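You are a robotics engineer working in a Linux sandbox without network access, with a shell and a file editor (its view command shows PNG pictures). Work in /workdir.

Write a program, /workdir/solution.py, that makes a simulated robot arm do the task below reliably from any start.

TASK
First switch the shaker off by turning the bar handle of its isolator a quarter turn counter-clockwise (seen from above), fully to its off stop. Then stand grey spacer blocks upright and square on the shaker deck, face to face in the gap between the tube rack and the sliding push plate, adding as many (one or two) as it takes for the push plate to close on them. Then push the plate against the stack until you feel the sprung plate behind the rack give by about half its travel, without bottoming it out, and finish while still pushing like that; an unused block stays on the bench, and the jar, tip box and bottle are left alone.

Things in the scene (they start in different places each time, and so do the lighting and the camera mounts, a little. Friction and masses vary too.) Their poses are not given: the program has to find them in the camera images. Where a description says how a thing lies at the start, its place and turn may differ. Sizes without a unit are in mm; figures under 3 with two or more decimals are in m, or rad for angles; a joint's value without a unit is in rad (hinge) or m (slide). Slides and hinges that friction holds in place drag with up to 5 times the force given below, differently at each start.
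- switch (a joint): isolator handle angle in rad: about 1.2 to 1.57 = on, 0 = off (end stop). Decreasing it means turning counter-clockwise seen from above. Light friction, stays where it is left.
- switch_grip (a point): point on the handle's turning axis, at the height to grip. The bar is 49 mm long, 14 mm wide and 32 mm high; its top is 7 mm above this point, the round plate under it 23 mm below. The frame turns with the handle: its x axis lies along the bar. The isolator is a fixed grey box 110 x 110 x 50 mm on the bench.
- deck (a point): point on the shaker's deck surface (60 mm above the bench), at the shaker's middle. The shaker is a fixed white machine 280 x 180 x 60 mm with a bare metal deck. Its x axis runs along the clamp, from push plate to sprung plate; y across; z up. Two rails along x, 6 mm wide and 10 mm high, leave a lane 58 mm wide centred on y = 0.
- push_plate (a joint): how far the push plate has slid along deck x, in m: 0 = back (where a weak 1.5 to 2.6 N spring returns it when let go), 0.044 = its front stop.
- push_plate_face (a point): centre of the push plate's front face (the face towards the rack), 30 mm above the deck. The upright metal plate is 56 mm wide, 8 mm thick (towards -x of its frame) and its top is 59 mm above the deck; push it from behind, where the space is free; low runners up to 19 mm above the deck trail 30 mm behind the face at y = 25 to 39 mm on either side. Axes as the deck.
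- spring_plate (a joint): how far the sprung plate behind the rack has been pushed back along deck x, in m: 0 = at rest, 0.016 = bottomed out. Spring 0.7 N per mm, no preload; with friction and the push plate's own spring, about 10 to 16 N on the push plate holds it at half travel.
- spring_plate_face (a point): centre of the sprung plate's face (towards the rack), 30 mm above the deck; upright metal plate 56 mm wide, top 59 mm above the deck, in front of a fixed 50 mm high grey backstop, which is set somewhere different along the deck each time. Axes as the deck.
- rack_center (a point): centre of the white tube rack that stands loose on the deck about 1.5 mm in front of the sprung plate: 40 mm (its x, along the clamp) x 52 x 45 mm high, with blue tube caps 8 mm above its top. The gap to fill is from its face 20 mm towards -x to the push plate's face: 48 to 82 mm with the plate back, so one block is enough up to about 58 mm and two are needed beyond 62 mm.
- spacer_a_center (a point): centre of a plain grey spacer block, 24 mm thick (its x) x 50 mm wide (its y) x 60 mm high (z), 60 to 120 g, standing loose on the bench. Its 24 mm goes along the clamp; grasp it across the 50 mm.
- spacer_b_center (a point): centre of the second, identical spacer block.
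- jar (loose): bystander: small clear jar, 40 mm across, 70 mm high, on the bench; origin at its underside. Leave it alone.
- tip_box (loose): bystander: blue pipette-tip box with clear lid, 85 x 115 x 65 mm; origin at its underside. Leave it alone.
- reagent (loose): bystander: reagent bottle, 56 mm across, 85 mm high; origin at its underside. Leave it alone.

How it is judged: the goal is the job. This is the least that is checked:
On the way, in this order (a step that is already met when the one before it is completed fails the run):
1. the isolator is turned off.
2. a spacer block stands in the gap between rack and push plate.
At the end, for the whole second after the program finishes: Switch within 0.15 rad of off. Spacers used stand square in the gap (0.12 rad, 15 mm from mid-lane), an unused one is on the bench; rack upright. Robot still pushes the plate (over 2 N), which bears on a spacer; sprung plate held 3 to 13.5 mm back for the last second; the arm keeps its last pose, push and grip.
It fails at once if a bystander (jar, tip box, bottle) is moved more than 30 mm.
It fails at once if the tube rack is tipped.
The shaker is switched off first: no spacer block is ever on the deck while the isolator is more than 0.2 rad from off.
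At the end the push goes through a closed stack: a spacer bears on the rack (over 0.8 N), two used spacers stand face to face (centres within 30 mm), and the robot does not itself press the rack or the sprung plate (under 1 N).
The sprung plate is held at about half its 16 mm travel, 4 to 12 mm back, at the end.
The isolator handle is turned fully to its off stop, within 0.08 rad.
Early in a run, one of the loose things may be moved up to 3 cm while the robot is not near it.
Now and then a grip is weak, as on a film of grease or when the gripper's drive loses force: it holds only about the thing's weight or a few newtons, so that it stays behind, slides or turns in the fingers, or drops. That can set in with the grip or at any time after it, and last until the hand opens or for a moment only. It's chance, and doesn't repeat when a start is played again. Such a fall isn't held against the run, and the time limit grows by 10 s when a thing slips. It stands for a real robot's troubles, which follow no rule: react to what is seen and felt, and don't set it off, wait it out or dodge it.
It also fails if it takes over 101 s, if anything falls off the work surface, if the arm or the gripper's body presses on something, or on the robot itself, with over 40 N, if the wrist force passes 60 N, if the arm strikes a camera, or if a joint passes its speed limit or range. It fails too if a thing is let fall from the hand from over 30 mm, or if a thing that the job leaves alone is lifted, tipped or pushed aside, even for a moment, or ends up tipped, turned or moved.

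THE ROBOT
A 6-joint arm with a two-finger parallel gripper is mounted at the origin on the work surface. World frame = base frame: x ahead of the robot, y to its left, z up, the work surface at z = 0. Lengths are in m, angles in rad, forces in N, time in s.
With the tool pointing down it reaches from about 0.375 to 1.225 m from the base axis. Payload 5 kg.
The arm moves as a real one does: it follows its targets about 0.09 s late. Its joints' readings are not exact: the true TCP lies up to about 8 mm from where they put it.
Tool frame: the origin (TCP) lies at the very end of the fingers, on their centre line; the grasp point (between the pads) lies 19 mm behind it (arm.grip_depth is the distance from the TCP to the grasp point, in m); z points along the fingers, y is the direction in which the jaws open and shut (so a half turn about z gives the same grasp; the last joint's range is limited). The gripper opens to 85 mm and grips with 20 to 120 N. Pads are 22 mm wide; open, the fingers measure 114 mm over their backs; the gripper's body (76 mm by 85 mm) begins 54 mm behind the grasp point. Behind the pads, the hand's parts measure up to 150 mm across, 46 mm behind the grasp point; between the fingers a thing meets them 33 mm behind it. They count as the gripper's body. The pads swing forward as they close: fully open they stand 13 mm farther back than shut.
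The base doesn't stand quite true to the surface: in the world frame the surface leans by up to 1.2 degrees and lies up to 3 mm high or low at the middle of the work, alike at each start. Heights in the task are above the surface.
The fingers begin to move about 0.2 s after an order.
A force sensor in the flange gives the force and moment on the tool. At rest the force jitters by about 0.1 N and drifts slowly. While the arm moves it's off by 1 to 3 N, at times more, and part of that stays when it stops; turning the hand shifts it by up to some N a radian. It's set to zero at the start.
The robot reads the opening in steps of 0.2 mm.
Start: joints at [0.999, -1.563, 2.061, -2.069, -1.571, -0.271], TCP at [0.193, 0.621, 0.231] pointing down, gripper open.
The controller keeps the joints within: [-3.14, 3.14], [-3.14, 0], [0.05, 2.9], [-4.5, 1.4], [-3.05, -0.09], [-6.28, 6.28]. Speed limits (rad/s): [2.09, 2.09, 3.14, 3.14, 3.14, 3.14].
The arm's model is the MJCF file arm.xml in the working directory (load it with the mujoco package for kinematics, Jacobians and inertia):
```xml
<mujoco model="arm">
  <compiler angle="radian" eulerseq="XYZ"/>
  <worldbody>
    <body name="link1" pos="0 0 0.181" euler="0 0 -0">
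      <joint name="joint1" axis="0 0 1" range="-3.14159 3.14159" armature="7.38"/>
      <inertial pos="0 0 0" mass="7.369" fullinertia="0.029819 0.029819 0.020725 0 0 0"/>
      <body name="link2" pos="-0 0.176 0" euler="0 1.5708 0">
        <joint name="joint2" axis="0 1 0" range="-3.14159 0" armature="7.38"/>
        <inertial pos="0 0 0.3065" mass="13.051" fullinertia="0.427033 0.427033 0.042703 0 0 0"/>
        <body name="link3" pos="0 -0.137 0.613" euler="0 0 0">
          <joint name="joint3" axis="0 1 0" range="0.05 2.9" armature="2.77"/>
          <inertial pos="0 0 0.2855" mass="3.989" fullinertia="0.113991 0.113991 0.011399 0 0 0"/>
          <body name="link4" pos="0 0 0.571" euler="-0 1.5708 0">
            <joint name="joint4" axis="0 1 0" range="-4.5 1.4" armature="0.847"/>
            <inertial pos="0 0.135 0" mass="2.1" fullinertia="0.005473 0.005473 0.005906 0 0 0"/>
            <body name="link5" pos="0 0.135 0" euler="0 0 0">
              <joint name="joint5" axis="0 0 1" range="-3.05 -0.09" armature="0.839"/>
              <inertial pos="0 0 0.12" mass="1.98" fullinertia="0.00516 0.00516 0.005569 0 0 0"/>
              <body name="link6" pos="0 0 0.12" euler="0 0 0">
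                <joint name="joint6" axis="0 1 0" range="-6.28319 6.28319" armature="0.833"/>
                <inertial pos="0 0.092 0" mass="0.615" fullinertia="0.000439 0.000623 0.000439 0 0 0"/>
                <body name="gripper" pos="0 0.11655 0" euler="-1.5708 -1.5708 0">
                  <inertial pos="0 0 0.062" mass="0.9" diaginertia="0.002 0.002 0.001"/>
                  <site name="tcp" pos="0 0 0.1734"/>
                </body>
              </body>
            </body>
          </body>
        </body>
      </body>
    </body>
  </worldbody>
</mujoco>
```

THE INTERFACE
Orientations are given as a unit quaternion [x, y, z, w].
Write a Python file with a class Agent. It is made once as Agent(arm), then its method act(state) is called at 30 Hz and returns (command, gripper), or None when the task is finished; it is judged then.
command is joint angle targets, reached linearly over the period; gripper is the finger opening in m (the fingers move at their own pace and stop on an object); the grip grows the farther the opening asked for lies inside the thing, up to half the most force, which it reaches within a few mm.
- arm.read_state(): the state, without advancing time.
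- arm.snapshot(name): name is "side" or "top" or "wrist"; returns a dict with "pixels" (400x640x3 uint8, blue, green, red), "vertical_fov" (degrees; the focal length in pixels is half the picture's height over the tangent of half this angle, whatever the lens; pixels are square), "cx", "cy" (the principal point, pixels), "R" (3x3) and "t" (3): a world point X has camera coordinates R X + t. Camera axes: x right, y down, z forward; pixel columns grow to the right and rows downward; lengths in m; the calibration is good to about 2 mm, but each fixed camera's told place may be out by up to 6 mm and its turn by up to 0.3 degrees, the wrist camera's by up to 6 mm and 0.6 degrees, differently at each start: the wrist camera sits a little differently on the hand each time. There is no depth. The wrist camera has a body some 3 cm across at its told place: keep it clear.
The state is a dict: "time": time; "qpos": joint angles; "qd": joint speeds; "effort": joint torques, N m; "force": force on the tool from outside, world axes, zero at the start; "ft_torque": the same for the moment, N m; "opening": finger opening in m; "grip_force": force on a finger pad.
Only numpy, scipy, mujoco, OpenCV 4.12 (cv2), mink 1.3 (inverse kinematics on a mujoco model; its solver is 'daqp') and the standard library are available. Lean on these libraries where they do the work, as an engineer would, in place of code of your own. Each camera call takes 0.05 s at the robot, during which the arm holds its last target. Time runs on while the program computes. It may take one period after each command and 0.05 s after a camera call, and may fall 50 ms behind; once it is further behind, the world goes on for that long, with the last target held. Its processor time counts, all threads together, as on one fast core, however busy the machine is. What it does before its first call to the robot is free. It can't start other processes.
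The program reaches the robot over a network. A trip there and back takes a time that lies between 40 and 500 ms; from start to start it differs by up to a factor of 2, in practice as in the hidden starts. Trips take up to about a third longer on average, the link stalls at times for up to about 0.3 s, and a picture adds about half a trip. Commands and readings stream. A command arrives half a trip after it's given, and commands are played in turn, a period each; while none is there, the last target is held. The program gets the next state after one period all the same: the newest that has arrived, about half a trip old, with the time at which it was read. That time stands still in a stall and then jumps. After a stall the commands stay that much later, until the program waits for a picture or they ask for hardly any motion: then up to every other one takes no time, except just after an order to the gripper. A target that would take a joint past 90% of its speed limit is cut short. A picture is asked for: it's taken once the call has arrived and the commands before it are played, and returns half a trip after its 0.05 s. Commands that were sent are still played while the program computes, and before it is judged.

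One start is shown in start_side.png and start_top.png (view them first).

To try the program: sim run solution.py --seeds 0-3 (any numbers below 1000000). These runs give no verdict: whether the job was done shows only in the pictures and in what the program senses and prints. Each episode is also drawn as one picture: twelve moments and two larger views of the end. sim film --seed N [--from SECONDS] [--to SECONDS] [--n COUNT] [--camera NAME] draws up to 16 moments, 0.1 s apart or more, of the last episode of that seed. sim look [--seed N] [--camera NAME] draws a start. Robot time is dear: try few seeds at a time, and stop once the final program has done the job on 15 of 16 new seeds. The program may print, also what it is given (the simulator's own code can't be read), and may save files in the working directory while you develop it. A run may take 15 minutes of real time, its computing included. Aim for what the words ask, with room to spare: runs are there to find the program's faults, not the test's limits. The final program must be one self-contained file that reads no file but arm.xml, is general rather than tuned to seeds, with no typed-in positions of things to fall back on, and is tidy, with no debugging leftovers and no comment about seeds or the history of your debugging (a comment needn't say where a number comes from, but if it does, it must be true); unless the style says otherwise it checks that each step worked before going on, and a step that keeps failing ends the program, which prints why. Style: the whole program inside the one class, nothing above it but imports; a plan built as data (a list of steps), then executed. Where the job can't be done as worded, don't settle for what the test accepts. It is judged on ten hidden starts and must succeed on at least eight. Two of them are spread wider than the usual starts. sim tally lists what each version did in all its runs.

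View /workdir/start_side.png

View /workdir/start_top.png

```bash
cd /workdir; ls -la; sim --help; sim run --help; sim look --help; sim film --help; nproc; python -V
```

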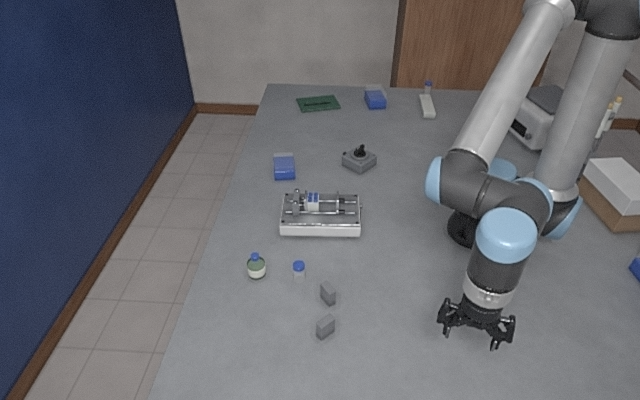

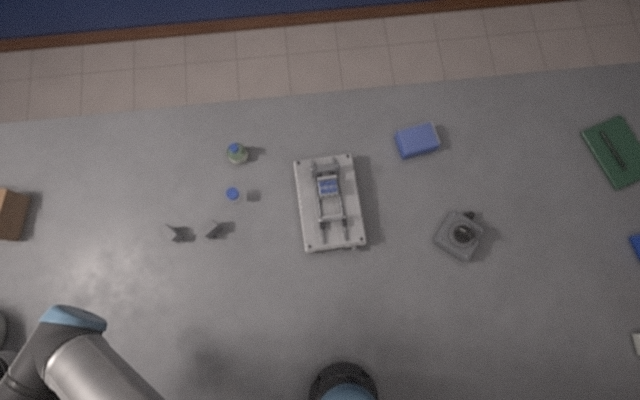

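```text
total 676
drwxr-xr-x  3 agent agent   4096 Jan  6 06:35 .
drwxr-xr-x 23 root  root    4096 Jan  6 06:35 ..
-rw-r--r--  1 agent agent   1916 Jan  1  1970 arm.xml
drwxr-xr-x  2 agent agent   4096 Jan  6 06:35 pics
-rw-r--r--  1 agent agent 344289 Jan  1  1970 start_side.png
-rw-r--r--  1 agent agent 325931 Jan  1  1970 start_top.png
usage: sim [-h] {run,look,film,tally} ...

positional arguments:
  {run,look,film,tally}

options:
  -h, --help            show this help message and exit
usage: sim run [-h] [--seeds SEEDS] [--film] program

positional arguments:
  program

options:
  -h, --help     show this help message and exit
  --seeds SEEDS
  --film
usage: sim look [-h] [--seed SEED] [--camera CAMERA]

options:
  -h, --help       show this help message and exit
  --seed SEED
  --camera CAMERA
usage: sim film [-h] [--seed SEED] [--from START] [--to STOP] [--n N]
                [--camera CAMERA]

options:
  -h, --help       show this help message and exit
  --seed SEED
  --from START
  --to STOP
  --n N
  --camera CAMERA
4
Python 3.13.15
```

```bash
cd /workdir; for s in 1 2 3 4 5 6; do sim look --seed $s; done; sim look --seed 1 --camera wrist; ls pics; sim tally
```

```text
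picture: /workdir/pics/look_1.png
picture: /workdir/pics/look_2.png
picture: /workdir/pics/look_3.png
picture: /workdir/pics/look_4.png
picture: /workdir/pics/look_5.png
picture: /workdir/pics/look_6.png
picture: /workdir/pics/look_7.png
look_1.png
look_2.png
look_3.png
look_4.png
look_5.png
look_6.png
look_7.png
no runs yet
```

```bash
cd /workdir; python -c "
import cv2
for i in range(1,8): print(cv2.imread(f'pics/look_{i}.png').shape)"
```

View /workdir/pics/look_1.png

View /workdir/pics/look_7.png

```text
(400, 640, 3)
(400, 640, 3)
(400, 640, 3)
(400, 640, 3)
(400, 640, 3)
(400, 640, 3)
(400, 640, 3)
```

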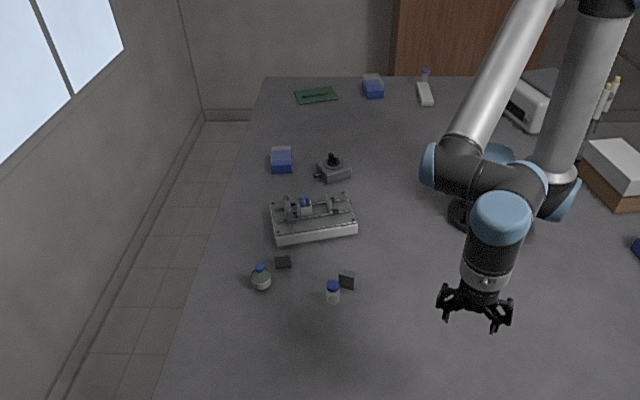

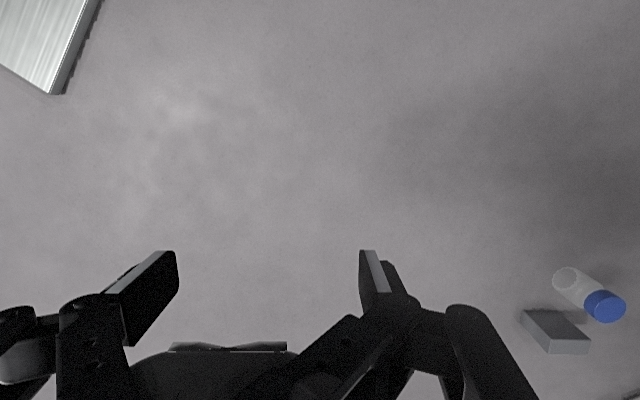

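```bash
cd /workdir; mkdir -p looks dev; for s in $(seq 0 23); do for c in top side; do p=$(sim look --seed $s --camera $c | awk '{print $2}'); cp $p looks/${c}_$s.png; done; done
python -c "
import cv2,numpy as np
for k in range(2):
  ims=[cv2.imread(f'looks/top_{i}.png')[60:340,80:560] for i in range(12*k,12*k+12)]
  cv2.imwrite(f'dev/m{k}.png',np.vstack([np.hstack(ims[3*r:3*r+3]) for r in range(4)]))
"
cat > dev/probe.py <<'E'
import numpy as np, pickle, mujoco
class Agent:
    def __init__(s,arm):
        s.arm=arm; print([a for a in dir(arm) if not a.startswith('_')], arm.grip_depth)
        s.m=mujoco.MjModel.from_xml_path('arm.xml'); s.d=mujoco.MjData(s.m)
    def act(s,st):
        print(st)
        s.d.qpos[:]=st['qpos']; mujoco.mj_kinematics(s.m,s.d)
        p=s.d.site_xpos[0]; R=s.d.site_xmat[0].reshape(3,3); print(p,R)
        for n in ['top','side','wrist']:
            c=s.arm.snapshot(n); print(n,{k:v for k,v in c.items() if k!='pixels'}, s.arm.read_state()['time'])
            C=-np.array(c['R']).T@c['t']; print('C',C)
        print(R.T@(C-p), R.T@np.array(c['R']).T)
        return None
E
sim run dev/probe.py --seeds 0-1
```

View /workdir/dev/m0.png

View /workdir/dev/m1.png

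```text
seed 0: ran (1.97 s)
  peaks (forces smoothed over 0.04 s; joint_speed as a share of its limit): {'wrist_N': 0.02, 'joint_speed': 0.0}
  printed:
    ['MotionError', 'grip_depth', 'read_state', 'snapshot'] 0.0187
    {'time': 0.0, 'qpos': array([ 0.99898817, -1.56330643,  2.06122269, -2.06879556, -1.57079971,
           -0.2710311 ]), 'qd': array([ 8.38567746e-04, -6.45812457e-04, -2.10251885e-03, -5.74859029e-04,
           -2.42713391e-03, -2.59148810e-06]), 'effort': array([ 7.13751320e-01, -4.26869724e+01, -4.11867607e+01, -4.09352991e+00,
            2.78101760e-02,  3.99076028e-03]), 'force': array([0., 0., 0.]), 'ft_torque': array([-7.48787655e-05, -1.05356815e-03,  6.37314332e-04]), 'grip_force': 0.0, 'opening': 0.085511}
    [0.19259612 0.62081666 0.23133279] [[ 2.96258959e-01  9.55107652e-01  4.72797140e-05]
     [ 9.55107651e-01 -2.96258961e-01  6.06730069e-05]
     [ 7.19562921e-05  2.71822947e-05 -9.99999997e-01]]
    top {'vertical_fov': 53.220755934232955, 'cx': 326.5091138615842, 'cy': 200.9316327907673, 'R': array([[-0.02500148, -0.99968482,  0.00227585],
           [-0.97342732,  0.0238263 , -0.2277533 ],
           [ 0.2276273 , -0.00790954, -0.97371621]]), 't': array([0.00797532, 0.52679752, 1.10091211])} 0.1583
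    C [0.26240084 0.00412888 1.19193769]
    side {'vertical_fov': 49.370811594519, 'cx': 326.3022683188001, 'cy': 200.01541179117459, 'R': array([[-0.99764219, -0.06856904,  0.00288873],
           [-0.04548695,  0.62911935, -0.77597666],
           [ 0.05139062, -0.77427845, -0.63075501]]), 't': array([0.52098415, 0.08450003, 1.5189121 ])} 0.4
    C [0.44554159 1.15862369 1.02212648]
    wrist {'vertical_fov': 67.04974180541349, 'cx': 320.51729670057006, 'cy': 196.84153590653287, 'R': array([[ 9.54608484e-01, -2.97863155e-01, -4.28379769e-04],
           [-2.86993532e-01, -9.20155982e-01,  2.66360060e-01],
           [-7.97330241e-02, -2.54146631e-01, -9.63873506e-01]]), 't': array([-0.02150454,  0.59229481,  0.55197883])} 0.6083
    C [0.23452413 0.67888177 0.37426488]
    [ 0.06789027  0.02284734 -0.14292658] [[-1.68009357e-03 -9.63853257e-01 -2.66428371e-01]
     [ 9.99998485e-01 -1.49802300e-03 -8.86604836e-04]
     [ 4.55441131e-04 -2.66429457e-01  9.63854313e-01]]
seed 1: ran (1.8 s)
  peaks (forces smoothed over 0.04 s; joint_speed as a share of its limit): {'wrist_N': 0.02, 'joint_speed': 0.0}
  printed:
    ['MotionError', 'grip_depth', 'read_state', 'snapshot'] 0.0187
    {'time': 0.0, 'qpos': array([ 0.99900263, -1.56329317,  2.06120253, -2.06880996, -1.57079563,
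           -0.27099285]), 'qd': array([-0.00057977,  0.00035402, -0.00180001,  0.0001934 ,  0.00151966,
            0.00178703]), 'effort': array([ 7.15930108e-01, -4.27001475e+01, -4.11817880e+01, -4.09203781e+00,
            3.89127993e-02,  9.32819718e-03]), 'force': array([0., 0., 0.]), 'ft_torque': array([0.01221145, 0.0081405 , 0.00460141]), 'grip_force': 0.0, 'opening': 0.085511}
    [0.1925949  0.62083369 0.23133876] [[ 2.96281677e-01  9.55100605e-01  5.53738947e-05]
     [ 9.55100602e-01 -2.96281681e-01  8.08016585e-05]
     [ 9.35799835e-05  2.89475892e-05 -9.99999995e-01]]
    top {'vertical_fov': 53.220755934232955, 'cx': 326.5091138615842, 'cy': 200.9316327907673, 'R': array([[-0.03937956, -0.9992098 , -0.00538743],
           [-0.97112622,  0.03954125, -0.23526656],
           [ 0.23529368, -0.00403282, -0.97191595]]), 't': array([0.03095801, 0.52227064, 1.12115159])} 0.1333
    C [0.24460994 0.01480372 1.21270472]
    side {'vertical_fov': 49.370811594519, 'cx': 326.3022683188001, 'cy': 200.01541179117459, 'R': array([[-9.98801924e-01, -3.84037440e-02, -3.03293325e-02],
           [-9.75938912e-04,  6.35286546e-01, -7.72275891e-01],
           [ 4.89261025e-02, -7.71321046e-01, -6.34562905e-01]]), 't': array([0.5208632 , 0.05566726, 1.54071317])} 0.3
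    C [0.4449124  1.17302293 1.03646734]
    wrist {'vertical_fov': 67.04974180541349, 'cx': 320.51729670057006, 'cy': 196.84153590653287, 'R': array([[ 9.54608411e-01, -2.97863388e-01, -4.28292265e-04],
           [-2.86993770e-01, -9.20155878e-01,  2.66360162e-01],
           [-7.97330357e-02, -2.54146733e-01, -9.63873478e-01]]), 't': array([-0.02150634,  0.5922971 ,  0.55196898])} 0.4583
    C [0.23452587 0.67888082 0.3742547 ]
    [ 0.0678776   0.02285413 -0.14290893] [[-1.65655991e-03 -9.63847502e-01 -2.66449335e-01]
     [ 9.99998523e-01 -1.47488288e-03 -8.81951091e-04]
     [ 4.57084793e-04 -2.66450402e-01  9.63848522e-01]]
2 run
```

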